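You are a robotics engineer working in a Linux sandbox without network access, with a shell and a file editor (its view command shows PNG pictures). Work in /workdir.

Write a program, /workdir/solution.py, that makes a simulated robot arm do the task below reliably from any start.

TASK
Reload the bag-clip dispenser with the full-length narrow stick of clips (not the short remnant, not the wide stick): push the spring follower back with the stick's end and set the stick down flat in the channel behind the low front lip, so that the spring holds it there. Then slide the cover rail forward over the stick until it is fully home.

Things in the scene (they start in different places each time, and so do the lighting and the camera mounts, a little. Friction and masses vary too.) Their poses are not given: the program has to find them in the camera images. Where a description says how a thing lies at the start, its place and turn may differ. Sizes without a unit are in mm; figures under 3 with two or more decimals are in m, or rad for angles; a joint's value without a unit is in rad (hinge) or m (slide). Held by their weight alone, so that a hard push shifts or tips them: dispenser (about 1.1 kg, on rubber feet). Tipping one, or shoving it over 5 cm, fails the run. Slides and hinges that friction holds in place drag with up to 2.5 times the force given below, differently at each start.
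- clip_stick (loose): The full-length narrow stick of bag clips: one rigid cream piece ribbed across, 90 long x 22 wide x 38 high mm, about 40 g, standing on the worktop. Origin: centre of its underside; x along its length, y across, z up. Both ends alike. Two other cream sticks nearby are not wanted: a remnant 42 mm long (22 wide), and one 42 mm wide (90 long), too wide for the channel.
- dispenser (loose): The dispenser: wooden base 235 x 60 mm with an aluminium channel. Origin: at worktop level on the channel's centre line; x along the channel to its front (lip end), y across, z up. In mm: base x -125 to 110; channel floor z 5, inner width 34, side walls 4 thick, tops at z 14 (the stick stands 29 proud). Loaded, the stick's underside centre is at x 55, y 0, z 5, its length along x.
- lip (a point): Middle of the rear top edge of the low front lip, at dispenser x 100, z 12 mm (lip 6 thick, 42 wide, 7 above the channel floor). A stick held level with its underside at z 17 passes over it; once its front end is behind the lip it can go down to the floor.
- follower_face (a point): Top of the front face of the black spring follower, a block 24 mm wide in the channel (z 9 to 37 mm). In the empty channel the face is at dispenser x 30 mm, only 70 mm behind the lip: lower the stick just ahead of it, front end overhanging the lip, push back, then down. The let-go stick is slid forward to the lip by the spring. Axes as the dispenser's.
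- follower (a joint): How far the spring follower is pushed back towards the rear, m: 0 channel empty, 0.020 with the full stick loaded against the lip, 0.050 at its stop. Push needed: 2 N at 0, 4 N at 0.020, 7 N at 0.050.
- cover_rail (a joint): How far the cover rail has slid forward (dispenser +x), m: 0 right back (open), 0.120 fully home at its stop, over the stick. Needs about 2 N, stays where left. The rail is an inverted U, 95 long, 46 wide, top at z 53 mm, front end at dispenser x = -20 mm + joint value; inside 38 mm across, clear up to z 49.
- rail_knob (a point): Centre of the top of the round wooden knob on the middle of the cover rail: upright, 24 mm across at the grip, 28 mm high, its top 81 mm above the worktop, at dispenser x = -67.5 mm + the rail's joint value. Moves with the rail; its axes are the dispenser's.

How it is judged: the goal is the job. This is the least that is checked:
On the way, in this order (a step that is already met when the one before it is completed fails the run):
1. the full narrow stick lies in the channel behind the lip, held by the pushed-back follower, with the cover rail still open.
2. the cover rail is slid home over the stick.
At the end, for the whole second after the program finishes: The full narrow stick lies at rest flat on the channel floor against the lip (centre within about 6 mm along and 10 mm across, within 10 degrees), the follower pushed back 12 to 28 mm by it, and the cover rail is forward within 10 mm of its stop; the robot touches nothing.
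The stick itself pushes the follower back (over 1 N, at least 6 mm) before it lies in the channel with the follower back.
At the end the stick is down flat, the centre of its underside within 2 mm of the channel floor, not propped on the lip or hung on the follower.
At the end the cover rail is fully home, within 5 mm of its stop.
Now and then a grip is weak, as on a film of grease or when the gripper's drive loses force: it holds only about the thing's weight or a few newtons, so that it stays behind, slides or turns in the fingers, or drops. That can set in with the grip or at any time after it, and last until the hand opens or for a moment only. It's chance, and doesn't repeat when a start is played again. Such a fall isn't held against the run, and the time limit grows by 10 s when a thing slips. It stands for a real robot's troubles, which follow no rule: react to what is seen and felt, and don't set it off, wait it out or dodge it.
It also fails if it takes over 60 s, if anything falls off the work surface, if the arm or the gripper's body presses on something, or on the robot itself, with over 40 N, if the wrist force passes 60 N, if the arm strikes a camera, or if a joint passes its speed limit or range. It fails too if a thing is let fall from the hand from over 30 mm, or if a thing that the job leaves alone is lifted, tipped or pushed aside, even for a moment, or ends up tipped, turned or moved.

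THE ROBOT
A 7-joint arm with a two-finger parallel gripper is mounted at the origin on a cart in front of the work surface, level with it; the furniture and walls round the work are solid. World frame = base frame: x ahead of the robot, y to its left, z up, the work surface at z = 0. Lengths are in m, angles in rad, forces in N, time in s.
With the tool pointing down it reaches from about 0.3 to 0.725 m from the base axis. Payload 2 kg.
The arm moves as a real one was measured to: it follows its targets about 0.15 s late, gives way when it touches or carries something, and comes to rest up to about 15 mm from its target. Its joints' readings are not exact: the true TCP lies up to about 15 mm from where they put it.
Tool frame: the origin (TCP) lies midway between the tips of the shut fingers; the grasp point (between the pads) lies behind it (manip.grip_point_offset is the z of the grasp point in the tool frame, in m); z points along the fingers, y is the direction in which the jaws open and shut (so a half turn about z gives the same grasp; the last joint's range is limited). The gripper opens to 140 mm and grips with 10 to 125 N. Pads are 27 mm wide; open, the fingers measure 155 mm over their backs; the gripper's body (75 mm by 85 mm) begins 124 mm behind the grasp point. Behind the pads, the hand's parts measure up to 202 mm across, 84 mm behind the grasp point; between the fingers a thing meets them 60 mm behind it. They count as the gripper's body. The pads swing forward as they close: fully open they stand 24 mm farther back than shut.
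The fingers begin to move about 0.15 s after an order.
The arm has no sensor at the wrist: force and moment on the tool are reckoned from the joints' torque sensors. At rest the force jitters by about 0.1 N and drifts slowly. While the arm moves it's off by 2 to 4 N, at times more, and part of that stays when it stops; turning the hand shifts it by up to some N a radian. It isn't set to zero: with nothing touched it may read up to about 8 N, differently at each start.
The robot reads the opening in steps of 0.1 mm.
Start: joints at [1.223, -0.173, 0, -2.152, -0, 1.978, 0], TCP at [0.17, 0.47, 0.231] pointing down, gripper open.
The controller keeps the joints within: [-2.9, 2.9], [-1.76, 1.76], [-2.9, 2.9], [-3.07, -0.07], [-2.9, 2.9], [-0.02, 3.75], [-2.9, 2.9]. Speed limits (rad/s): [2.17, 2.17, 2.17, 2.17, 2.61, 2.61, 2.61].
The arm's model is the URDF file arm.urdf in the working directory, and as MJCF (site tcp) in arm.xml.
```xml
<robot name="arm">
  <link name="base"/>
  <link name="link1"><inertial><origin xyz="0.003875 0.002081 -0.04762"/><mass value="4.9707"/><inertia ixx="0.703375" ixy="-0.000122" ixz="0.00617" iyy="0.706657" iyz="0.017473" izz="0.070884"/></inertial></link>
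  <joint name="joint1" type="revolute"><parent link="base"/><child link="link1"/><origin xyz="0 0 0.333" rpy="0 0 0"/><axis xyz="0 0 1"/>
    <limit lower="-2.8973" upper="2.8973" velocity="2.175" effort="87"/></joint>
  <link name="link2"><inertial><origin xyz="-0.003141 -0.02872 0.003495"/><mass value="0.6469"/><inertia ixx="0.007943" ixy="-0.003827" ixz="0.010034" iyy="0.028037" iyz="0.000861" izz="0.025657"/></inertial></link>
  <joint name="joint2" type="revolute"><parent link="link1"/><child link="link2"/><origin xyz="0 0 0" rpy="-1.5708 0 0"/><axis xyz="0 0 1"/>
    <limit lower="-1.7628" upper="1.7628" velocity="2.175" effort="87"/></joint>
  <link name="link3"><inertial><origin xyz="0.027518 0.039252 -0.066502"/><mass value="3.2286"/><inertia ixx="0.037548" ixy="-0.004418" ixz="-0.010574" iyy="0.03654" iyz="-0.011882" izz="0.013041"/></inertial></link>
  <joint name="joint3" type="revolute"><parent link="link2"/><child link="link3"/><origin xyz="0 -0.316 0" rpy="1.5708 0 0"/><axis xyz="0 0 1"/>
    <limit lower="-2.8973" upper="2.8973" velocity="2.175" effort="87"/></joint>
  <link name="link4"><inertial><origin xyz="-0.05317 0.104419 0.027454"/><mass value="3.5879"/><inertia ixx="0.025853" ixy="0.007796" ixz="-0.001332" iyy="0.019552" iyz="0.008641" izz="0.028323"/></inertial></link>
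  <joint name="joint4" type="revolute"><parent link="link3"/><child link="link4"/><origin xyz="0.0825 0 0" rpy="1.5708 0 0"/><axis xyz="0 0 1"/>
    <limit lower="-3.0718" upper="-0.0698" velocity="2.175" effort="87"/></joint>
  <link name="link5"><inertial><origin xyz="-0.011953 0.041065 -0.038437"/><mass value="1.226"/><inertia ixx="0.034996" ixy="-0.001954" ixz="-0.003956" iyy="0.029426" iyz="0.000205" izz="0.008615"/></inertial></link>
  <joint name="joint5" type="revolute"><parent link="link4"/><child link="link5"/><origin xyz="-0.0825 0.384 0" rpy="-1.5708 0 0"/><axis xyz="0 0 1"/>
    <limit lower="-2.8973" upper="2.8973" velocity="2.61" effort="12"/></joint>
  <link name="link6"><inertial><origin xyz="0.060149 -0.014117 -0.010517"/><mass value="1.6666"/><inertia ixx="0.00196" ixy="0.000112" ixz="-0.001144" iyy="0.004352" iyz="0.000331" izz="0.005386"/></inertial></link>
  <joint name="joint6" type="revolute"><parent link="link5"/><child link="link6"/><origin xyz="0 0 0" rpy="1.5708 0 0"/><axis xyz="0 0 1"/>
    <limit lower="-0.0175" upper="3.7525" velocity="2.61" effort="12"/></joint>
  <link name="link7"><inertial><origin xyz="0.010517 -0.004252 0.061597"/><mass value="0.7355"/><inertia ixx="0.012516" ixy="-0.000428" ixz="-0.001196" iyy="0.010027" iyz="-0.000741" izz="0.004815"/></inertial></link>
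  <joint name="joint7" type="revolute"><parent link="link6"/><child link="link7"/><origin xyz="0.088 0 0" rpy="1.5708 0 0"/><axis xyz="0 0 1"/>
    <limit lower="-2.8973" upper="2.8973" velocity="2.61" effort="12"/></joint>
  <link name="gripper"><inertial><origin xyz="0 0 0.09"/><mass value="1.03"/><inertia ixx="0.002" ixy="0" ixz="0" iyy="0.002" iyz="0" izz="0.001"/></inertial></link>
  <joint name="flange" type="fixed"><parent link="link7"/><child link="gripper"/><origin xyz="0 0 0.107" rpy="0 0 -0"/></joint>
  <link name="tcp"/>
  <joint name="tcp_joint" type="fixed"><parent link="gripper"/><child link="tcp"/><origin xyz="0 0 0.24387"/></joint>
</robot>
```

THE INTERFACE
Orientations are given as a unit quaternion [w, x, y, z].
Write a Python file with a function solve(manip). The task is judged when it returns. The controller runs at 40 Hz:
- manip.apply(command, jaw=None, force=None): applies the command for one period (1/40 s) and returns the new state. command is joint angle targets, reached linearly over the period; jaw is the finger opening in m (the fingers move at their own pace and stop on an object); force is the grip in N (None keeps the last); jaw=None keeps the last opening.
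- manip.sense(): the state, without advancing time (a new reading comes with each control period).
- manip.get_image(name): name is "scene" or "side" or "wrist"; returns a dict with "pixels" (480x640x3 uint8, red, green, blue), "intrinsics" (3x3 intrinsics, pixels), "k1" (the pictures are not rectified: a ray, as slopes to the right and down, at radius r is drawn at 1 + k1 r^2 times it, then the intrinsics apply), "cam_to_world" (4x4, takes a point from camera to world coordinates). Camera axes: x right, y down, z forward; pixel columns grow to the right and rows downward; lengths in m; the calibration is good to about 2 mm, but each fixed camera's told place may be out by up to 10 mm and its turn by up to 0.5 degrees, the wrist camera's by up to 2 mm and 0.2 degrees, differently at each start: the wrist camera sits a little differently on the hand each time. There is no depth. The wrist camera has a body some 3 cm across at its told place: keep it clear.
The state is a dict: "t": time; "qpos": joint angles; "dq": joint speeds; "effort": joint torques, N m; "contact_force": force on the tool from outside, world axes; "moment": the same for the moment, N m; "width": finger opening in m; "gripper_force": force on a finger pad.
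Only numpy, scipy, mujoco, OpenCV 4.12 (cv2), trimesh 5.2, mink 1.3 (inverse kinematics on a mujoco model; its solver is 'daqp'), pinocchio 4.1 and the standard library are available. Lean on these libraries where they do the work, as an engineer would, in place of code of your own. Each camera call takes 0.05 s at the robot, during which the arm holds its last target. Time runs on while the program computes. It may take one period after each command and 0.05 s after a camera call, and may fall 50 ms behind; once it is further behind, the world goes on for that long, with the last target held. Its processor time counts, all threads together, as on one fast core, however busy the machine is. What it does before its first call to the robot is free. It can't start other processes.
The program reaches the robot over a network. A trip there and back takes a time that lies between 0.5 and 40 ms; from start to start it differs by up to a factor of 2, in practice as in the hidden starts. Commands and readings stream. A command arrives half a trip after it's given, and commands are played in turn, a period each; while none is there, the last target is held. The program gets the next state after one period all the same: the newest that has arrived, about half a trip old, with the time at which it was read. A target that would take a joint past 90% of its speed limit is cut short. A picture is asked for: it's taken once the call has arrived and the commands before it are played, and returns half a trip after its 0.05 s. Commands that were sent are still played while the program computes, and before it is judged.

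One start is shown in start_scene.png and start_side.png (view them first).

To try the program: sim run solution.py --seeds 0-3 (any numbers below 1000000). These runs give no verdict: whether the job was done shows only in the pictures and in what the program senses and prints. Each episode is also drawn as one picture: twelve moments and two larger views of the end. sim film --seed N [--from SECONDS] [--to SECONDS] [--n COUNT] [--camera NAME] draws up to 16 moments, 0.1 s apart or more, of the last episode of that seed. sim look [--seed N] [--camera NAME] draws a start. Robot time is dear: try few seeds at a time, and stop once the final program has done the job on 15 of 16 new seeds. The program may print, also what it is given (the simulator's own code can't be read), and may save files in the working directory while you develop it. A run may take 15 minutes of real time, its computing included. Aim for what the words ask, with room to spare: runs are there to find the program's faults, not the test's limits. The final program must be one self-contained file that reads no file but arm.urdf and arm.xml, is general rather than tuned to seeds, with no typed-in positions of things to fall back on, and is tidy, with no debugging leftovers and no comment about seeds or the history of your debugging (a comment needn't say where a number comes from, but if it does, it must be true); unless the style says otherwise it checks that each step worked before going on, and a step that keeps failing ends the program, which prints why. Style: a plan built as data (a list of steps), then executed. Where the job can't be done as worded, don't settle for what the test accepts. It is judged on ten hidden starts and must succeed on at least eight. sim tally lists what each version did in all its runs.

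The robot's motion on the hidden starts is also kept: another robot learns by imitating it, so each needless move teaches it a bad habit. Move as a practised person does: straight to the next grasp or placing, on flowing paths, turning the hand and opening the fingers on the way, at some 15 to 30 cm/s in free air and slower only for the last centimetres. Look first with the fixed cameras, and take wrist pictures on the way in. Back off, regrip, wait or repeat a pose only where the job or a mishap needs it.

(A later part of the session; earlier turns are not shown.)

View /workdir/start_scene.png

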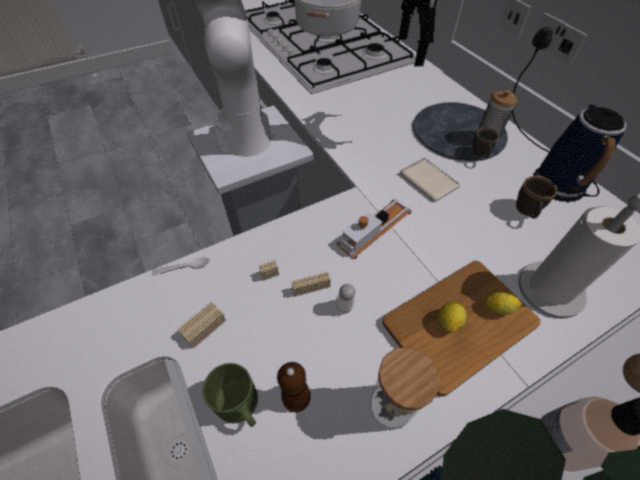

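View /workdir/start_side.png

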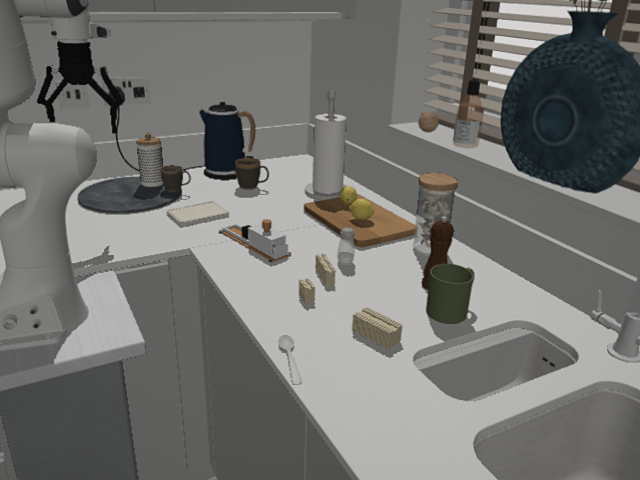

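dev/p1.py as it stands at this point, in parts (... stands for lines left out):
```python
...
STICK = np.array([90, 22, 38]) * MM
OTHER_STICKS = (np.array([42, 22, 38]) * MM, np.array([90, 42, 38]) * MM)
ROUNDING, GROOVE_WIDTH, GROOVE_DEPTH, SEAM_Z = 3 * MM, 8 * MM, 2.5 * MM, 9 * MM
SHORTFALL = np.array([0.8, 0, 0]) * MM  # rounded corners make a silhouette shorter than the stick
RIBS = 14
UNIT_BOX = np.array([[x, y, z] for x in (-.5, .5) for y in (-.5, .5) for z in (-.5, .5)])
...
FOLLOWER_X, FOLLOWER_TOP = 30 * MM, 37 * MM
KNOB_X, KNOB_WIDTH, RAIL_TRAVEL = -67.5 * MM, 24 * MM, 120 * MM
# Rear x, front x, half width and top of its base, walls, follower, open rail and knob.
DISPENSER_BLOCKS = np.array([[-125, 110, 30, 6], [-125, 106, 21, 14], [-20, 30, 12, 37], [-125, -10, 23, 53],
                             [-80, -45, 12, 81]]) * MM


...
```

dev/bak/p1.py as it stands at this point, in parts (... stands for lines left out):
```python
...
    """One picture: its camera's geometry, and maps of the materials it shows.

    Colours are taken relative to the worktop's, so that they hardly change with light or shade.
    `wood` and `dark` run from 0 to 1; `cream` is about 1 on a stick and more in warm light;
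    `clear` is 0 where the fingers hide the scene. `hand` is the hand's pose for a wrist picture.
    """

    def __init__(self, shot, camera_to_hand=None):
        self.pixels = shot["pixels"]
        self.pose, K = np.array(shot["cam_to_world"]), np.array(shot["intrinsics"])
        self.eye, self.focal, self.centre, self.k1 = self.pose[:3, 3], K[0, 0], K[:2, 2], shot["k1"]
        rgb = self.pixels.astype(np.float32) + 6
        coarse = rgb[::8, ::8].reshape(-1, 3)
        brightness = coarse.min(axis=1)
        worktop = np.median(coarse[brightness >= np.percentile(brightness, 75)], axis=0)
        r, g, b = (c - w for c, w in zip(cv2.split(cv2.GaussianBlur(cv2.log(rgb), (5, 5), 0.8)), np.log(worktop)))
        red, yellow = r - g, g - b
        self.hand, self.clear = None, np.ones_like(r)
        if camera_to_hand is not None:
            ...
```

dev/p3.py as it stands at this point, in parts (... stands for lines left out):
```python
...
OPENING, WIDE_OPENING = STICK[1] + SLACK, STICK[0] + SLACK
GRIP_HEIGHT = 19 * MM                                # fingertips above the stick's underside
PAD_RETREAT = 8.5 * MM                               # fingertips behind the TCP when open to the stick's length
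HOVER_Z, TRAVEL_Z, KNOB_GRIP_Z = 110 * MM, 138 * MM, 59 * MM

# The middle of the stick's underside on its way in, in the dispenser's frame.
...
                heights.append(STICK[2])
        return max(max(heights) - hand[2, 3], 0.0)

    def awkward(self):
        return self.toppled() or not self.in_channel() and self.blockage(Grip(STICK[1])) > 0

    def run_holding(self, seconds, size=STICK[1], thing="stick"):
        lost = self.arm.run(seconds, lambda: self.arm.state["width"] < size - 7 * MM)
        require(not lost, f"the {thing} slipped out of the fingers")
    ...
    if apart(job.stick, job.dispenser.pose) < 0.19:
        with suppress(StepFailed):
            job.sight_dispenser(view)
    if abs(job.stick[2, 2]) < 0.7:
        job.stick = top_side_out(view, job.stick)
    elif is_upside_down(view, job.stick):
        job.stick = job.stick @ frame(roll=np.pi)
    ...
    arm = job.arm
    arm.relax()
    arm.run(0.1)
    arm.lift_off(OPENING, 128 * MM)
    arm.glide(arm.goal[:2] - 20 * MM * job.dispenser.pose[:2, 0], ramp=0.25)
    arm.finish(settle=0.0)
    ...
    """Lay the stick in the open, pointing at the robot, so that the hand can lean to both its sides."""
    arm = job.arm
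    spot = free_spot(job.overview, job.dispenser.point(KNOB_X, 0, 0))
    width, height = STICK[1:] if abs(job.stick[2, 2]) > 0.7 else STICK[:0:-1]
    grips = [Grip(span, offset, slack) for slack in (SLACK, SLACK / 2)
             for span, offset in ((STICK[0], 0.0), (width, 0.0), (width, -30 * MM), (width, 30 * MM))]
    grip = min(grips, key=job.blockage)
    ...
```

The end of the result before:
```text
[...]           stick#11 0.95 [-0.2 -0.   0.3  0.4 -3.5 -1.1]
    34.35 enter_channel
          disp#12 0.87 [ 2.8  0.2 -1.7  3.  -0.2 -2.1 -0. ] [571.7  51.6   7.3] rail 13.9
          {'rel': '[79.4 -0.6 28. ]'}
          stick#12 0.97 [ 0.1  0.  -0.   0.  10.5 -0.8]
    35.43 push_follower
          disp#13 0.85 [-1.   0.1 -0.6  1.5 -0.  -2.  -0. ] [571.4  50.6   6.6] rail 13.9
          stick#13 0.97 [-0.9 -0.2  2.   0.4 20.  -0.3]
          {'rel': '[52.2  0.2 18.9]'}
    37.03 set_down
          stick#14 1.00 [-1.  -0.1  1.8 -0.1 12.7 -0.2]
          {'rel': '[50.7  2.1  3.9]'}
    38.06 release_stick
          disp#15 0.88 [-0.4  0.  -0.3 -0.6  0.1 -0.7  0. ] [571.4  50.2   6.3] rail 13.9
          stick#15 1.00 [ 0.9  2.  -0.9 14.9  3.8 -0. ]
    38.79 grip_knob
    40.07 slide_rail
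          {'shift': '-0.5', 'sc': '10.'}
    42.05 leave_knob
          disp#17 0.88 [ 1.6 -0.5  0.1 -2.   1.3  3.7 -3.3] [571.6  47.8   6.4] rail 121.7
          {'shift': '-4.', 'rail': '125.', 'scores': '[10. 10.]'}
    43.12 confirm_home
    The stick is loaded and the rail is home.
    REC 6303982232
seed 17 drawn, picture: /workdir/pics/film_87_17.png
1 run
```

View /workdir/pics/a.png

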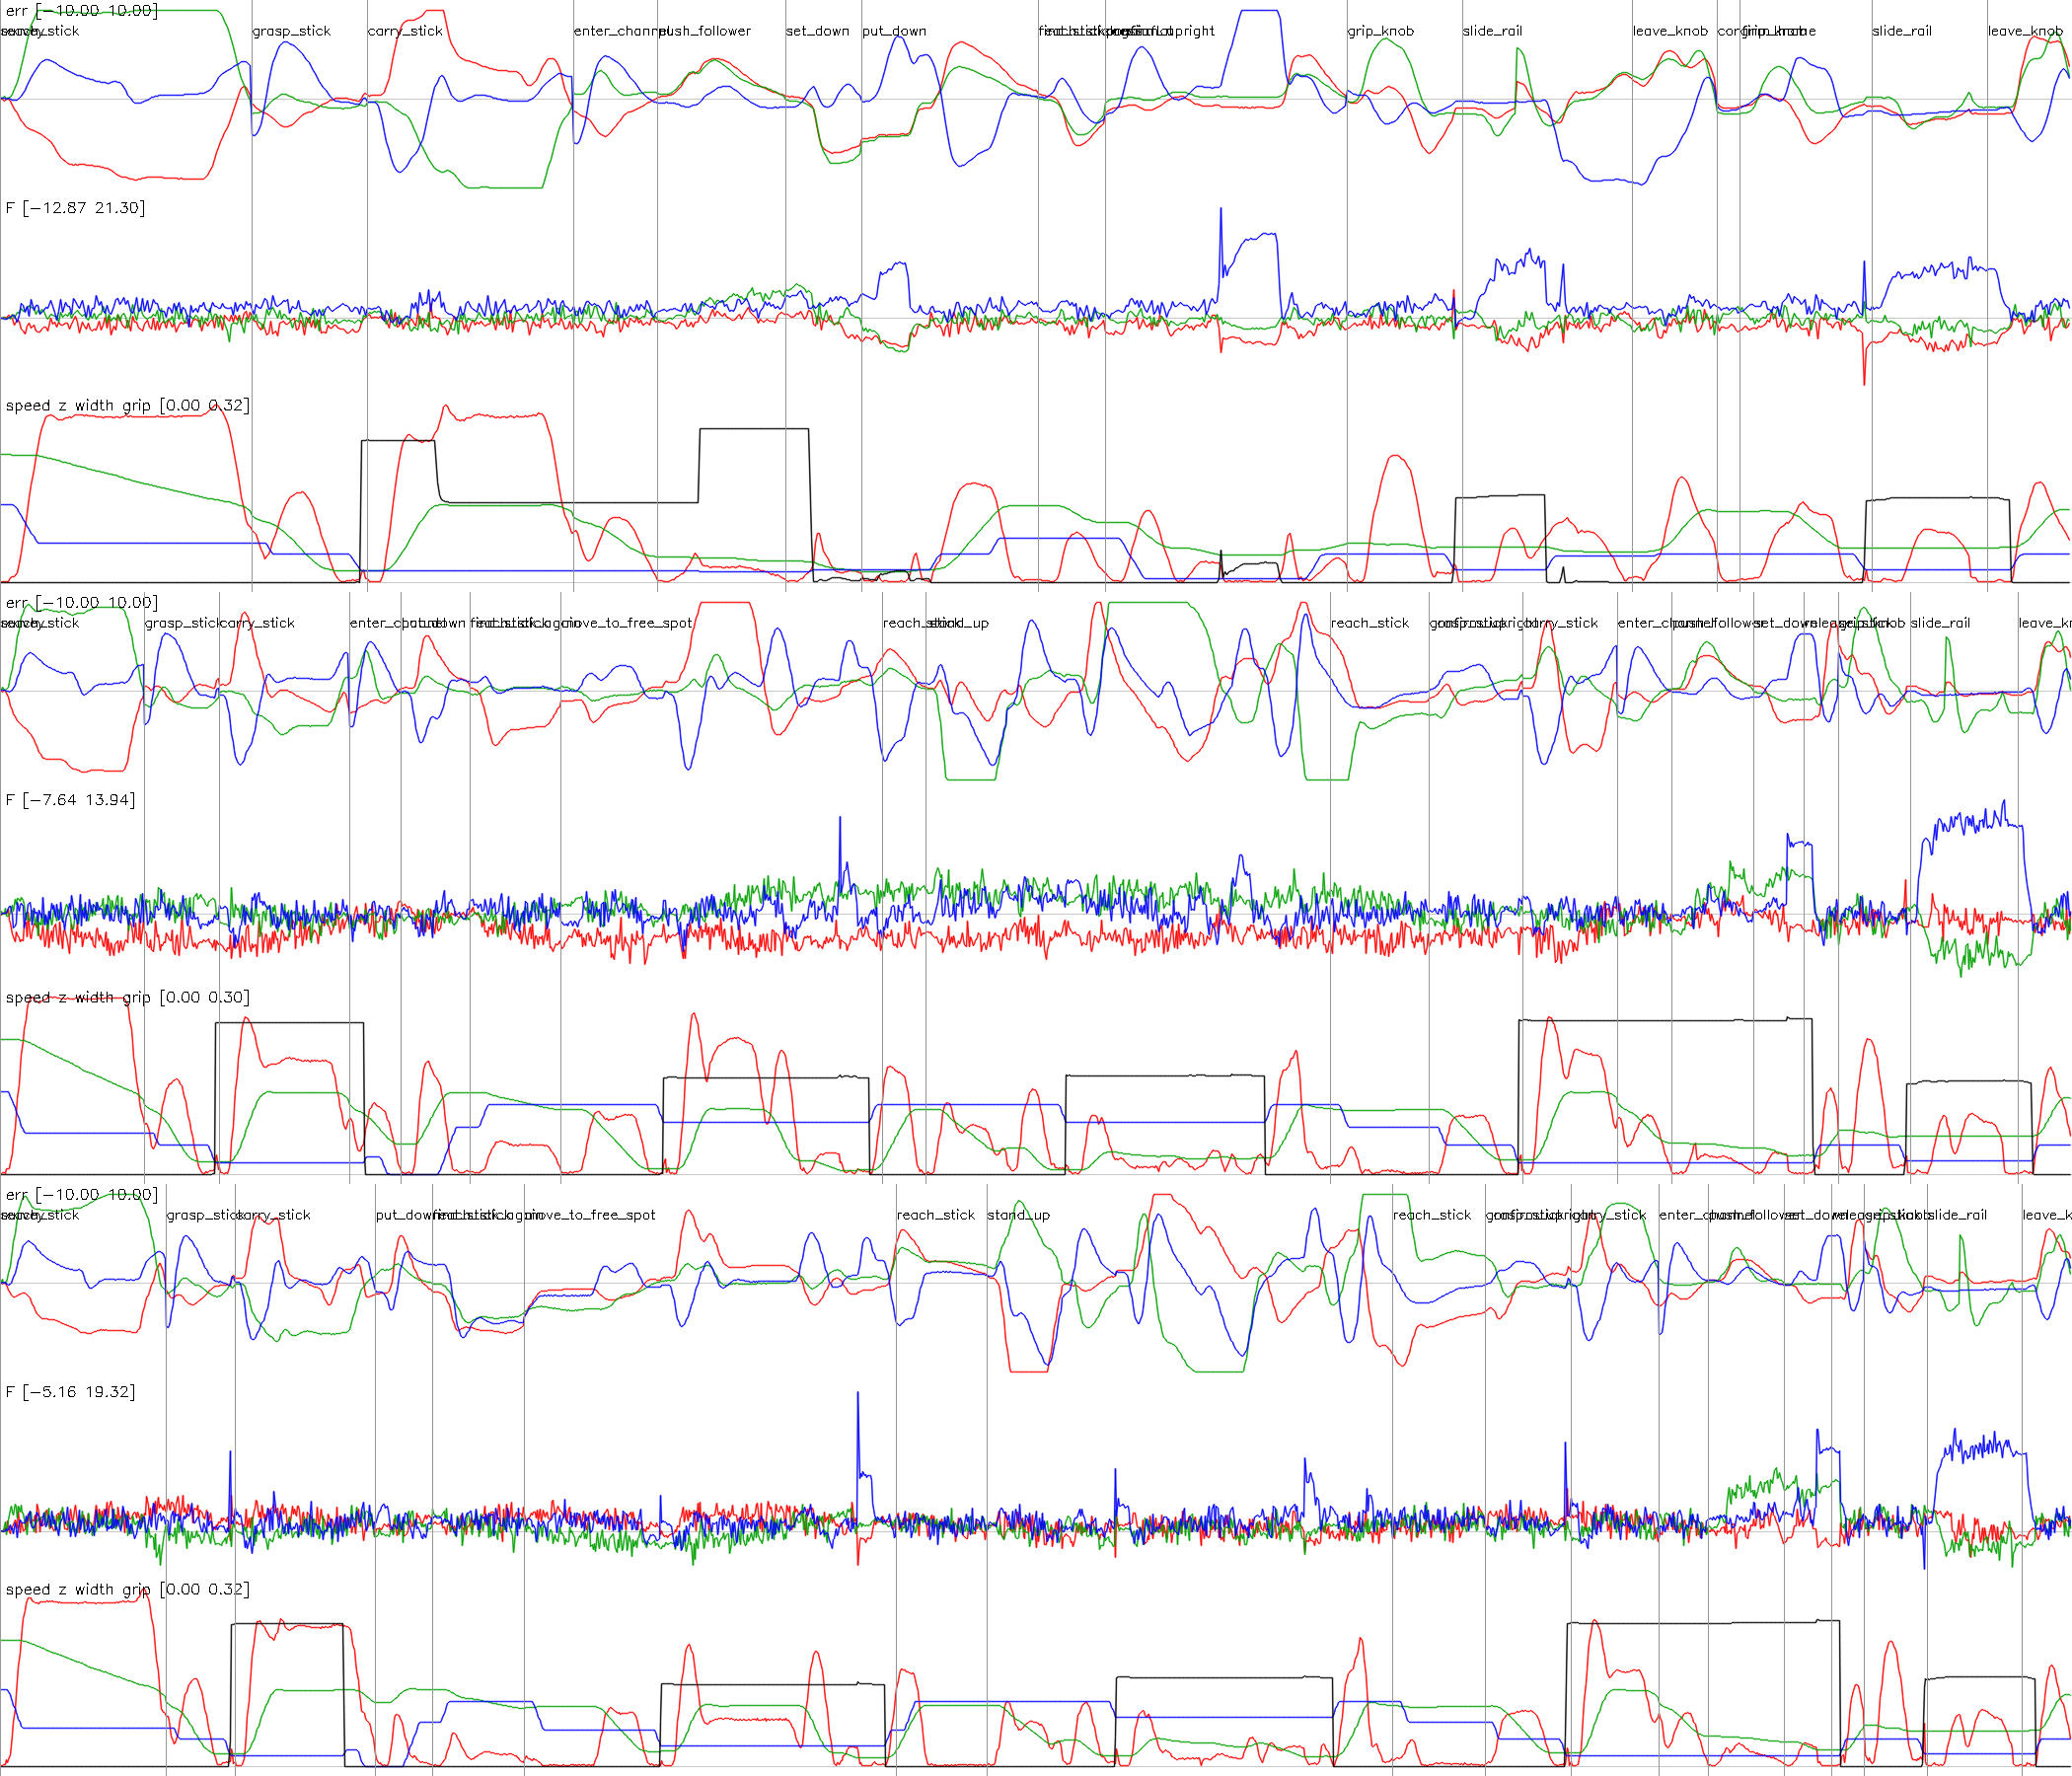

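```bash
cd /workdir/dev && python - <<'E'
from sub import *
sub('p1.py',
("# rounded corners make a silhouette shorter than the stick","# by how much a stick's silhouette measures less than the stick"),
("[-125, -10, 23, 53]","[-125, -5, 23, 53]"),("[-80, -45, 12, 81]","[-80, -40, 12, 81]"),
("""        r, g, b = (c - w for c, w in zip(cv2.split(cv2.GaussianBlur(cv2.log(rgb), (5, 5), 0.8)), np.log(worktop)))
""","""        channels = cv2.split(cv2.GaussianBlur(cv2.log(rgb), (5, 5), 0.8))
        r, g, b = (channel - level for channel, level in zip(channels, np.log(worktop)))
"""),
("""    `wood` and `dark` run from 0 to 1; `cream` is about 1 on a stick and more in warm light;
    `clear` is 0 where the fingers hide the scene. `hand` is the hand's pose for a wrist picture.
""","""    `wood` and `dark` run from 0 to 1; `cream` is about 1 on a stick and more in warm light;
    `clear` is 0 where the fingers hide the scene; `light` and `tint` are log brightness and log
    colour. `hand` is the hand's pose for a wrist picture.
"""),
)
sub('p2.py',
("grid((-66, -60), (-4, 4), 78)","grid((-63, -58), (-4, 4), 78)"),("rail: float = 4 * MM","rail: float = 7 * MM"),
("""        marks[..., 2] -= GROOVE_DEPTH * ((np.abs(marks[0, :, 1]) < GROOVE_WIDTH / 2) & (marks[0, :, 2] > 0.49 * STICK[2]))
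""","""        in_groove = (np.abs(marks[0, :, 1]) < GROOVE_WIDTH / 2) & (marks[0, :, 2] > 0.49 * STICK[2])
        marks[..., 2] -= GROOVE_DEPTH * in_groove
"""),
("""    def seam_depth(sign):
        lines = grid(range(-42, 43), (np.sign(T[2, 1]) * STICK[1] / 2 / MM,), 0)[None] + [0, 0, 1] * (
            sign * (SEAM_Z + np.arange(-4, 4.1, 0.5) * MM))[:, None, None]
""","""    def seam_depth(sign):
        face = np.sign(T[2, 1]) * STICK[1] / 2 / MM
        lines = np.array([grid(range(-42, 43), [face], sign * z) for z in SEAM_Z / MM + np.arange(-4, 4.1, 0.5)])
"""),
("""               ((-125, 28, 5), (-125, 24, 5), 4), ((-125, -24, 5), (-125, -28, 5), 4), ((100, -13, 5), (100, 13, 5), 6)),
""","""               ((-125, 28, 5), (-125, 24, 5), 4), ((-125, -24, 5), (-125, -28, 5), 4),
               ((100, -13, 5), (100, 13, 5), 6)),
"""),
("""        for _ in range(2):
            step = mink.solve_ik(self.wanted, [self.reach_task, self.posture_task], 1.0, "daqp", 1e-8, limits=self.limits)
""","""        tasks = [self.reach_task, self.posture_task]
        for _ in range(2):
            step = mink.solve_ik(self.wanted, tasks, 1.0, "daqp", 1e-8, limits=self.limits)
"""),
("""    def tick(self, pace=1.0):
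""","""    def tick(self, pace=1.0):
        \"\"\"One period along the path: lead the joints by what it takes to supply the expected torque.\"\"\"
"""),
("""        widths = deque([np.inf] * 3, maxlen=3)
        self.run(1.5, lambda: widths.append(self.state["width"]) or np.ptp(widths) < 0.3 * MM)
        return self.state["width"]
""","""        widths = []
        for _ in range(round(1.5 / PERIOD)):
            self.tick()
            widths.append(self.state["width"])
            if len(widths) >= 3 and np.ptp(widths[-3:]) < 0.3 * MM:
                break
        return widths[-1]
"""),
("""    def look(self, camera="wrist"):
""","""    def look(self, camera="wrist"):
        \"\"\"Take a picture; the last target is held meanwhile.\"\"\"
"""),
("""    def point(self, x, y, z):""","""    def point(self, x, y, z):"""),
("""class Dispenser:
""","""class Dispenser:
    \"\"\"Its pose and the values of its two joints.\"\"\"
"""),
)
sub('p3.py',
("HOVER_Z, TRAVEL_Z, KNOB_GRIP_Z = 110 * MM, 138 * MM, 59 * MM","KNOB_GRIP_Z, HOVER_Z, RAIL_CHECK_Z, TRAVEL_Z = 59 * MM, 110 * MM, 128 * MM, 138 * MM"),
("arm.lift_off(OPENING, 128 * MM)","arm.lift_off(OPENING, RAIL_CHECK_Z)"),
("""    job.held_in_dispenser(view)
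    job.check_grip(view, allowed=10""","""    job.check_grip(view, allowed=10"""),
("""        place = carry(np.linalg.inv(self.dispenser.pose) @ view.hand @ self.held, np.array([0, 0, -STICK[2] / 2]))
        trace("note", rel=place * 1e3)
        return place
""","""        return carry(np.linalg.inv(self.dispenser.pose) @ view.hand @ self.held, np.array([0, 0, -STICK[2] / 2]))
"""),
("""    def awkward(self):
        return self.toppled() or not self.in_channel() and self.blockage(Grip(STICK[1])) > 0
""","""    def awkward(self):
        \"\"\"The stick cannot be taken for loading as it lies.\"\"\"
        return self.toppled() or (not self.in_channel() and self.blockage(Grip(STICK[1])) > 0)
"""),
("""    width, height = STICK[1:] if abs(job.stick[2, 2]) > 0.7 else STICK[:0:-1]
""","""    width, height = (STICK[2], STICK[1]) if job.on_side() else (STICK[1], STICK[2])
"""),
("    if abs(job.stick[2, 2]) < 0.7:\n","    if job.on_side():\n"),
("    def stick_in_dispenser(self):","    def on_side(self):\n        return abs(self.stick[2, 2]) < 0.7\n\n    def stick_in_dispenser(self):"),
("""    def run_holding(self, seconds, size=STICK[1], thing="stick"):
""","""    def run_holding(self, seconds, size=STICK[1], thing="stick"):
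        \"\"\"Play the strokes for so long, unless the fingers lose what they hold.\"\"\"
"""),
("""def grasp_stick(job):
""","""def grasp_stick(job):
    \"\"\"Take the stick across its middle, and see how it sits in the fingers.\"\"\"
"""),
("""def carry_stick(job):
""","""def carry_stick(job):
    \"\"\"Go over the channel and measure the dispenser with the wrist camera.\"\"\"
"""),
('"""Sharpen the pose of a stick that has been let go, from what it must be resting on."""','"""See which way up a stick that has been let go lies, and sharpen its pose from what it rests on."""'),
('and feel its height."""','and check its height."""'),
('"""Go over the stick and measure it with the wrist camera."""','"""Go over the stick and measure it with the wrist camera; an untouched one on the way down to it."""'),
("""    Step(survey, on_failure""","""    Step(survey, on_failure"""),
("""class Step:
""","""class Step:
    \"\"\"An action, the condition under which it is needed, and the name of the remedy if its check fails.\"\"\"
"""),
)
E
cat > build.py <<'E'
import re
s='\n\n'.join(open(f).read().strip('\n')+'\n' for f in('p1.py','p2.py','p3.py'))
s=''.join(l for l in s.splitlines(True) if not l.strip().startswith('trace('))
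s=s.replace('        self.pixels = shot["pixels"]\n','').replace('self.pixels.astype','shot["pixels"].astype')
s=re.sub(r'(?<=[^\n])\n\n(def |class |# -------)',r'\n\n\n\1',s)
s=re.sub(r'(# -------[^\n]*)\n\n\n',r'\1\n\n',s)
open('../solution.py','w').write(s)
E
python build.py; python v10.py | awk '{print $1,$2,$4,$5}' | paste - - - - -; cd ..; awk 'length>120{print FILENAME":"FNR": "length}' solution.py; grep -n "trace\|seed" solution.py; python - <<'E'
import ast,re,collections
s=open('solution.py').read();t=ast.parse(s)
names=collections.Counter(re.findall(r'\w+',s))
for n in ast.walk(t):
    for k in ([n.name] if isinstance(n,(ast.FunctionDef,ast.ClassDef)) else [n.id] if isinstance(n,ast.Name) else [n.attr] if isinstance(n,ast.Attribute) and isinstance(n.ctx,ast.Store) else [n.asname or n.name] if isinstance(n,ast.alias) else []):
        if names[k]==1: print('once',k)
E
wc solution.py; sed -n '/what is known about the job/,$p' solution.py | head -330
```

View /workdir/pics/a.png

```text
0 105 ['0.65', '0.54']	1 98 ['0.45', '0.52']	2 64 ['0.54'] ['-0.50',	3 86 ['0.55', '0.47']	4 85 ['0.67', '0.61']
5 97 ['0.54', '0.45']	6 72 ['0.44'] ['-0.57',	7 89 ['0.27', '0.44']	8 108 ['0.50', '0.44']	9 82 ['0.69'] ['-0.74',
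10 113 ['0.59', '0.68']	11 92 ['0.45', '0.33']	12 83 ['0.61', '0.39']	13 80 ['0.75', '0.44']	14 91 ['0.62', '0.62']
15 101 ['0.45', '0.52']	16 88 ['0.68', '0.36']	17 97 ['0.68', '0.55']	18 78 ['0.59', '0.36']	19 69 ['0.65', '0.53']
20 65 ['0.45', '0.49']	21 64 ['0.67'] ['-0.52',	22 61 ['0.72', '0.49']	23 90 ['0.26', '0.47']	24 68 ['0.73', '0.51']
25 70 ['0.56', '0.36']	26 76 ['0.72', '0.65']	27 71 ['0.50', '0.62']	28 73 ['0.85', '0.50']	29 71 ['0.37', '0.38']
30 73 ['0.67', '0.53']	31 65 ['0.47', '0.60']	32 75 ['0.45', '0.52']	33 61 ['0.60'] ['-0.50',	34 80 ['0.46', '0.79']
35 71 ['0.79', '0.53']	36 70 ['0.82', '0.48']	37 76 ['0.42', '0.56']	38 87 ['0.55', '0.50']	39 72 ['0.56', '0.58']
40 68 ['0.67'] ['-0.62',	41 72 ['0.78', '0.53']	42 73 ['0.69', '0.58']	43 76 ['0.54', '0.50']	44 77 ['0.69', '0.50']
45 69 ['0.26', '0.43']	46 76 ['0.70', '0.21']	47 68 ['0.66', '0.53']	48 74 ['0.74', '0.53']	49 77 ['0.45', '0.45']
once Exception
once str
once bool
once slice
once getattr
 1197  6944 54723 solution.py
# ---------------------------------------------------------------- what is known about the job

SLACK = 28 * MM                                      # by how much the fingers open beyond a thing's width
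OPENING, WIDE_OPENING = STICK[1] + SLACK, STICK[0] + SLACK
GRIP_HEIGHT = 19 * MM                                # fingertips above the stick's underside
PAD_RETREAT = 8.5 * MM                               # fingertips behind the TCP when open to the stick's length
KNOB_GRIP_Z, HOVER_Z, RAIL_CHECK_Z, TRAVEL_Z = 59 * MM, 110 * MM, 128 * MM, 138 * MM

# The middle of the stick's underside on its way in, in the dispenser's frame.
ENTRY_X, ENTRY_Z = FOLLOWER_X + STICK[0] / 2 + 7 * MM, 26 * MM
PUSHED_X, PUSHED_Z = LIP_X - STICK[0] / 2 - 4 * MM, 18.5 * MM
LOADED_X = LIP_X - STICK[0] / 2


@dataclass(frozen=True)
class Grip:
    """A hold on a stick from straight above: across it at `offset` from its middle, or by its ends."""
    span: float
    offset: float = 0.0
    slack: float = SLACK

    @property
    def turn(self):
        return np.pi / 2 if self.span == STICK[0] else 0.0

    def hand(self, stick):
        return frame(carry(stick, np.array([self.offset, 0, 0])), heading(stick) + self.turn)


class Job:
    """The arm, and what is known about the things."""

    def __init__(self, manip):
        self.arm = Arm(manip)
        self.overview = None            # the scene camera's first picture
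        self.dispenser = None
        self.dispenser_seen = False     # by the wrist camera
        self.stick = None               # its pose where it rests
        self.stick_seen = False         # by the wrist camera, since it last moved
        self.held = None                # its pose in the hand, as the wrist camera sees it
        self.other_sticks = []          # places of the sticks that are to be left alone
        self.ruled_out = []             # places where the wrist camera found some other stick
        self.disturbed = False          # the stick has been handled, so it may lie any way
        self.loaded = False
        self.bearing_down = 13.0        # N, on the knob

    def toppled(self):
        return self.stick[2, 2] < 0.9

    def on_side(self):
        return abs(self.stick[2, 2]) < 0.7

    def stick_in_dispenser(self):
        return np.linalg.inv(self.dispenser.pose) @ self.stick

    def in_channel(self):
        T = self.stick_in_dispenser()
        return not self.toppled() and abs(T[0, 0]) > 0.97 and abs(T[1, 3]) < 12 * MM and 45 * MM < T[0, 3] < 125 * MM

    def behind_lip(self):
        return self.in_channel() and self.stick_in_dispenser()[0, 3] < LOADED_X + 6 * MM

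    def blockage(self, grip):
        """How far the dispenser or another stick would stand above the fingertips, for this grip."""
        hand = grip.hand(self.stick)
        gap = (grip.span + grip.slack) / 2 / MM
        fingers = carry(hand, grid(range(-16, 17, 4), np.outer([-1, 1], gap + np.arange(-2, 12, 3)).ravel(), 0))
        heights = [self.dispenser.height_under(fingers).max()]
        for other in self.other_sticks:
            if (np.abs(carry(np.linalg.inv(other), fingers)[:, :2]) < [55 * MM, 31 * MM]).all(axis=1).any():
                heights.append(STICK[2])
        return max(max(heights) - hand[2, 3], 0.0)

    def awkward(self):
        """The stick cannot be taken for loading as it lies."""
        return self.toppled() or (not self.in_channel() and self.blockage(Grip(STICK[1])) > 0)

    def run_holding(self, seconds, size=STICK[1], thing="stick"):
        """Play the strokes for so long, unless the fingers lose what they hold."""
        lost = self.arm.run(seconds, lambda: self.arm.state["width"] < size - 7 * MM)
        require(not lost, f"the {thing} slipped out of the fingers")

    def reach_down(self):
        """Finish the strokes, unless the fingers come down on something."""
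        free = self.arm.feel()
        require(not self.arm.finish(lambda: self.arm.feel() > free + 12, settle=0.0), "the fingers met something")

    def hand_for(self, x, z):
        """Hand (xy, z, yaw, pitch) that holds the stick level, the middle of its underside at (x, 0, z)."""
        yaw, pitch = heading(self.dispenser.pose), -slope(self.held)
        position = self.dispenser.point(x, 0, z + STICK[2] / 2) - carry(frame(yaw=yaw, pitch=pitch), self.held[:3, 3])
        return position[:2], position[2], reachable_yaw(position, yaw), pitch

    def held_in_dispenser(self, view):
        """Where the middle of the held stick's underside is, in the dispenser's frame."""
        return carry(np.linalg.inv(self.dispenser.pose) @ view.hand @ self.held, np.array([0, 0, -STICK[2] / 2]))

    def well_held(self):
        """Deep enough to hold, and not so deep that the fingertips would land on the channel's walls."""
        return -11 * MM < self.held[2, 3] < 9 * MM

    def check_grip(self, view, allowed, covered=0.0):
        """See whether the stick has slid in the fingers, and go on from there if by less than `allowed`."""
        expected = view.hand @ self.held
        T, agreement = fit_stick(view, expected, [0.01, 0.001, 0.005, 0.005, 0.06, 0.005], (24, 12, 6, 3), covered)
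        moved = np.linalg.inv(expected) @ T
        shift = moved[:3, 3] * [1, 0, 1]
        require(agreement > 0.5 and abs(slope(moved)) < 0.08, "the stick turned in the fingers")
        if abs(shift[0]) > 2.5 * MM or not -2.2 * MM < shift[2] < 4.2 * MM:
            self.held = self.held @ frame(shift)
            require(np.linalg.norm(shift) < allowed and self.well_held(), "the stick slid in the fingers")

    def sight_dispenser(self, view):
        if self.dispenser_seen:
            seen, agreement = fit_dispenser(view, self.dispenser, 0.005, reaches=(20, 12, 8, 4, 3))
        else:
            _, guess = best_dispenser(view, [*self.dispenser.pose[:2, 3], heading(self.dispenser.pose)] + NEARBY)
            seen, agreement = fit_dispenser(view, guess, 0.008, 0.008)
        require(agreement > 0.45, "the wrist camera does not find the dispenser")
        self.dispenser, self.dispenser_seen = seen, True

    def knob_grip(self, rail):
        """Hand (xy, z) at the knob. The held stick showed how far the camera puts things off centre."""
        position = self.dispenser.point(KNOB_X + rail, -self.held[1, 3], KNOB_GRIP_Z)
        return position[:2], position[2]


def is_among(T, places):
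    return any(apart(T, place) < 30 * MM for place in places)


def bearing(xy):
    return np.arctan2(xy[1], xy[0])


def reachable_yaw(xy, yaw):
    """This heading as the hand's yaw within the last joint's range at this place."""
    return bearing(xy) + wrap(yaw - bearing(xy))


def nearest_line(yaw, near):
    """Of the two headings along the line `yaw`, the one nearer to `near`."""
    return near + wrap(2 * (yaw - near)) / 2


def grasp_yaw(job):
    """Across a standing stick, the way round that needs the least turning; along a toppled one."""
    xy, dispenser = job.stick[:2, 3], job.dispenser.pose
    if job.toppled():
        return nearest_line(heading(job.stick) + np.pi / 2, (bearing(xy) + job.arm.goal[3]) / 2)
    loading = reachable_yaw(dispenser[:2, 3], heading(dispenser))
    options = [reachable_yaw(xy, heading(job.stick) + turn) for turn in (0, np.pi)]
    return min((yaw for yaw in options if abs(yaw - bearing(xy)) < 2.6),
               key=lambda yaw: abs(yaw - job.arm.goal[3]) + abs(yaw - loading))


def facing(T, yaw):
    """The same stick, with its x turned to the end that lies toward this heading."""
    return T if np.cos(heading(T) - yaw) > 0 else T @ frame(yaw=np.pi)


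# ---------------------------------------------------------------- the steps

def survey(job):
    """Find the dispenser, and the stick whose silhouette agrees best in both fixed cameras."""
    views = [job.arm.look(camera) for camera in ("scene", "side")]
    job.overview = job.overview or views[0]
    score, job.dispenser = search_dispenser(views[0])
    require(score > 1.6, "the dispenser is not to be seen")
    rated = [stick for view in views for stick in rate_sticks(view)]
    wanted = [T for T, merit in rated if merit > -0.1 and not is_among(T, job.ruled_out)]
    require(wanted, "the full narrow stick is not to be seen")
    job.stick = max(wanted, key=lambda T: sum(merit for U, merit in rated if apart(T, U) < 40 * MM))
    job.other_sticks = [T for T, _ in rated if apart(T, job.stick) > 40 * MM]


def reach_stick(job):
    """Go over the stick and measure it with the wrist camera; an untouched one on the way down to it."""
    arm = job.arm
    if job.disturbed:
        arm.jaw = WIDE_OPENING if job.toppled() else 80 * MM
        arm.run(arm.glide(job.stick[:2, 3], HOVER_Z + max(job.stick[2, 3] - 40 * MM, 0), grasp_yaw(job), 0.0))
    else:
        arm.jaw = 70 * MM
        arm.run(arm.swoop(job.stick[:2, 3], TRAVEL_Z, grasp_yaw(job), 0.0))
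    view = arm.look()
    near = [T for T in stick_guesses(view, FALLEN if job.disturbed else STANDING) if apart(T, job.stick) < 45 * MM]
    tilt = 0.1 if job.disturbed else 0.01
    spread = [0.01, 0.01, 0.006, 0.1, tilt, tilt]
    T, agreement = fit_stick(view, near[0], spread, (8, 4, 3)) if near else (None, 0.0)
    if agreement < 0.8:
        T, agreement = max((T, agreement), fit_stick(view, job.stick, spread, (36, 18, 8, 4, 3)), key=lambda f: f[1])
    if agreement < 0.7 and not job.disturbed:
        job.ruled_out.append(job.stick)
    require(agreement >= (0.55 if job.disturbed else 0.7), "the wrist camera does not find the full narrow stick there")
    job.stick, job.stick_seen = T, True
    if job.disturbed:
        rest_stick(job, view)


def rest_stick(job, view):
    """See which way up a stick that has been let go lies, and sharpen its pose from what it rests on."""
    if apart(job.stick, job.dispenser.pose) < 0.19:
        with suppress(StepFailed):
            job.sight_dispenser(view)
    if job.on_side():
        job.stick = top_side_out(view, job.stick)
    elif is_upside_down(view, job.stick):
        job.stick = job.stick @ frame(roll=np.pi)
    if job.toppled():
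        return
    T = facing(job.stick_in_dispenser(), 0.0)
    x, y, z = T[:3, 3]
    if job.in_channel() and x < LIP_X and z < 38 * MM:
        rise = 0.0 if job.behind_lip() else np.arcsin(LIP_HEIGHT / (LIP_X + STICK[0] / 2 - x))
        guess = job.dispenser.pose @ frame((x, y, FLOOR_Z + STICK[2] / 2 + STICK[0] / 2 * rise), heading(T), -rise)
        covered = FOLLOWER_TOP - FLOOR_Z if x < ENTRY_X else 0.0
        job.stick, _ = fit_stick(view, guess, [0.005, 0.005, 0.001, 0.05, 0.01, 0.01], covered=covered)
    elif job.stick[2, 3] < STICK[2] / 2 + 6 * MM:
        job.stick = frame(job.stick[:3, 3], heading(job.stick))


def grasp_stick(job):
    """Take the stick across its middle, and see how it sits in the fingers."""
    arm = job.arm
    stick = facing(job.stick, arm.goal[3])
    tips = carry(stick, np.array([0, 0, GRIP_HEIGHT - STICK[2] / 2]))
    arm.glide(tips[:2], None, nearest_line(heading(stick), arm.goal[3]), slope(stick), ramp=0.28)
    arm.glide(z=tips[2], speed=0.1 if job.disturbed else 0.17, ramp=0.5)
    arm.jaw, job.disturbed, job.stick_seen = OPENING, True, False
    job.reach_down()
    require(abs(arm.grip(50) - STICK[1]) < 4 * MM, "the fingers did not close on the stick")
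    view = arm.look()
    centre = carry(np.linalg.inv(view.hand), stick[:3, 3]) * [1, 0, 1]
    covered = FOLLOWER_TOP - FLOOR_Z if job.in_channel() and job.stick_in_dispenser()[0, 3] < ENTRY_X else 0.0
    T, agreement = fit_stick(view, view.hand @ frame(centre), [0.004, 0.003, 0.002, 0.01, 0.005, 0.005],
                             covered=covered)
    job.held = np.linalg.inv(view.hand) @ T
    require(agreement > 0.5 and job.well_held(), "the stick does not sit in the fingers as meant")


def carry_stick(job):
    """Go over the channel and measure the dispenser with the wrist camera."""
    arm = job.arm
    arm.glide(z=TRAVEL_Z, speed=0.25)
    xy, _, yaw, pitch = job.hand_for(ENTRY_X, ENTRY_Z)
    job.run_holding(arm.swoop(xy, TRAVEL_Z, yaw, pitch, after=0.35))
    view = arm.look()
    job.dispenser.follower = 0.0
    job.sight_dispenser(view)
    job.check_grip(view, allowed=15 * MM)


def enter_channel(job):
    """Bring the stick level just ahead of the follower, its front end over the lip."""
    arm = job.arm
    xy, z, yaw, pitch = job.hand_for(ENTRY_X, ENTRY_Z)
    arm.glide(xy, None, yaw, pitch, ramp=0.3)
    job.run_holding(arm.glide(z=z, speed=0.17, ramp=0.5))
    view = arm.look()
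    job.dispenser.follower = 0.0
    job.sight_dispenser(view)
    job.check_grip(view, allowed=10 * MM)


def push_follower(job):
    """Push ever more slowly, and slanting down: the follower is damped and the dispenser slides easily."""
    arm = job.arm
    xy, z, yaw, pitch = job.hand_for(PUSHED_X, PUSHED_Z)
    arm.glide(arm.goal[:2] + 0.45 * (xy - arm.goal[:2]), ramp=0.4)
    end = arm.glide(xy, z, yaw, pitch, speed=0.016, ramp=0.4)
    job.run_holding(0.3)
    arm.load = -3.0 * job.dispenser.pose[:3, 0]
    job.run_holding(end - 0.3)
    job.dispenser.follower = FOLLOWER_X + STICK[0] / 2 - PUSHED_X
    for _ in range(4):
        view = arm.look()
        job.sight_dispenser(view)
        job.check_grip(view, allowed=6 * MM, covered=FOLLOWER_TOP - PUSHED_Z)
        if job.held_in_dispenser(view)[0] < LOADED_X - 1.5 * MM:
            return
        xy, z, _, _ = job.hand_for(PUSHED_X - MM, PUSHED_Z)
        job.run_holding(arm.glide(xy, z, speed=0.008, ramp=0.25) + 0.1)
    raise StepFailed("the follower does not go back far enough")


def set_down(job):
    """Aim below the floor, so that the arm's give presses the stick flat."""
    arm = job.arm
    xy, floor, _, _ = job.hand_for(PUSHED_X, FLOOR_Z)
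    arm.pressing = True
    arm.glide(xy, ramp=0.2)
    job.run_holding(arm.glide(z=floor - 6.5 * MM, speed=0.035, ramp=0.3) + 0.05)
    view = arm.look()
    job.check_grip(view, allowed=0.0, covered=FOLLOWER_TOP - FLOOR_Z)
    require(job.held_in_dispenser(view)[2] < FLOOR_Z + 4 * MM, "the stick stopped above the channel's floor")


def release_stick(job):
    """Let the spring take the stick to the lip, and see on the way up that it has."""
    arm = job.arm
    arm.run(arm.lift_off(OPENING, job.knob_grip(0)[1] + 7 * MM) - 0.1)
    view = arm.look()
    job.dispenser.follower = FOLLOWER_X + STICK[0] / 2 - LOADED_X
    job.sight_dispenser(view)
    seat = job.dispenser.pose @ frame((LOADED_X, 0, FLOOR_Z + STICK[2] / 2))
    job.stick, agreement = fit_stick(view, seat, [0.01, 0.005, 0.005, 0.05, 0.02, 0.01], covered=FOLLOWER_TOP - FLOOR_Z)
    off = np.abs(carry(np.linalg.inv(seat), job.stick[:3, 3]))
    require(agreement > 0.6 and (off < [4 * MM, 8 * MM, 5 * MM]).all(), "the stick is not seated")
    job.loaded = True


def grip_knob(job):
    """The open fingers pass either side of the knob."""
    arm = job.arm
    xy, z = job.knob_grip(job.dispenser.rail)
    end = arm.glide(xy, speed=0.22, ramp=0.45)
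    arm.glide(z=z, speed=0.12, ramp=0.25, after=end - 0.5)
    job.reach_down()
    require(abs(arm.grip(30) - KNOB_WIDTH) < 4 * MM, "the fingers did not close on the knob")


def slide_rail(job):
    """Bear down on the knob: the rail may drag more than the dispenser's own weight can hold."""
    arm, start = job.arm, job.dispenser
    arm.pressing = True
    arm.load = 3.0 * start.pose[:3, 0] - [0, 0, job.bearing_down]
    arm.glide(job.knob_grip(RAIL_TRAVEL + 2 * MM)[0], speed=0.09, ramp=0.5, after=0.1)
    if start.rail < 50 * MM:
        job.run_holding(0.65, KNOB_WIDTH, "knob")
```

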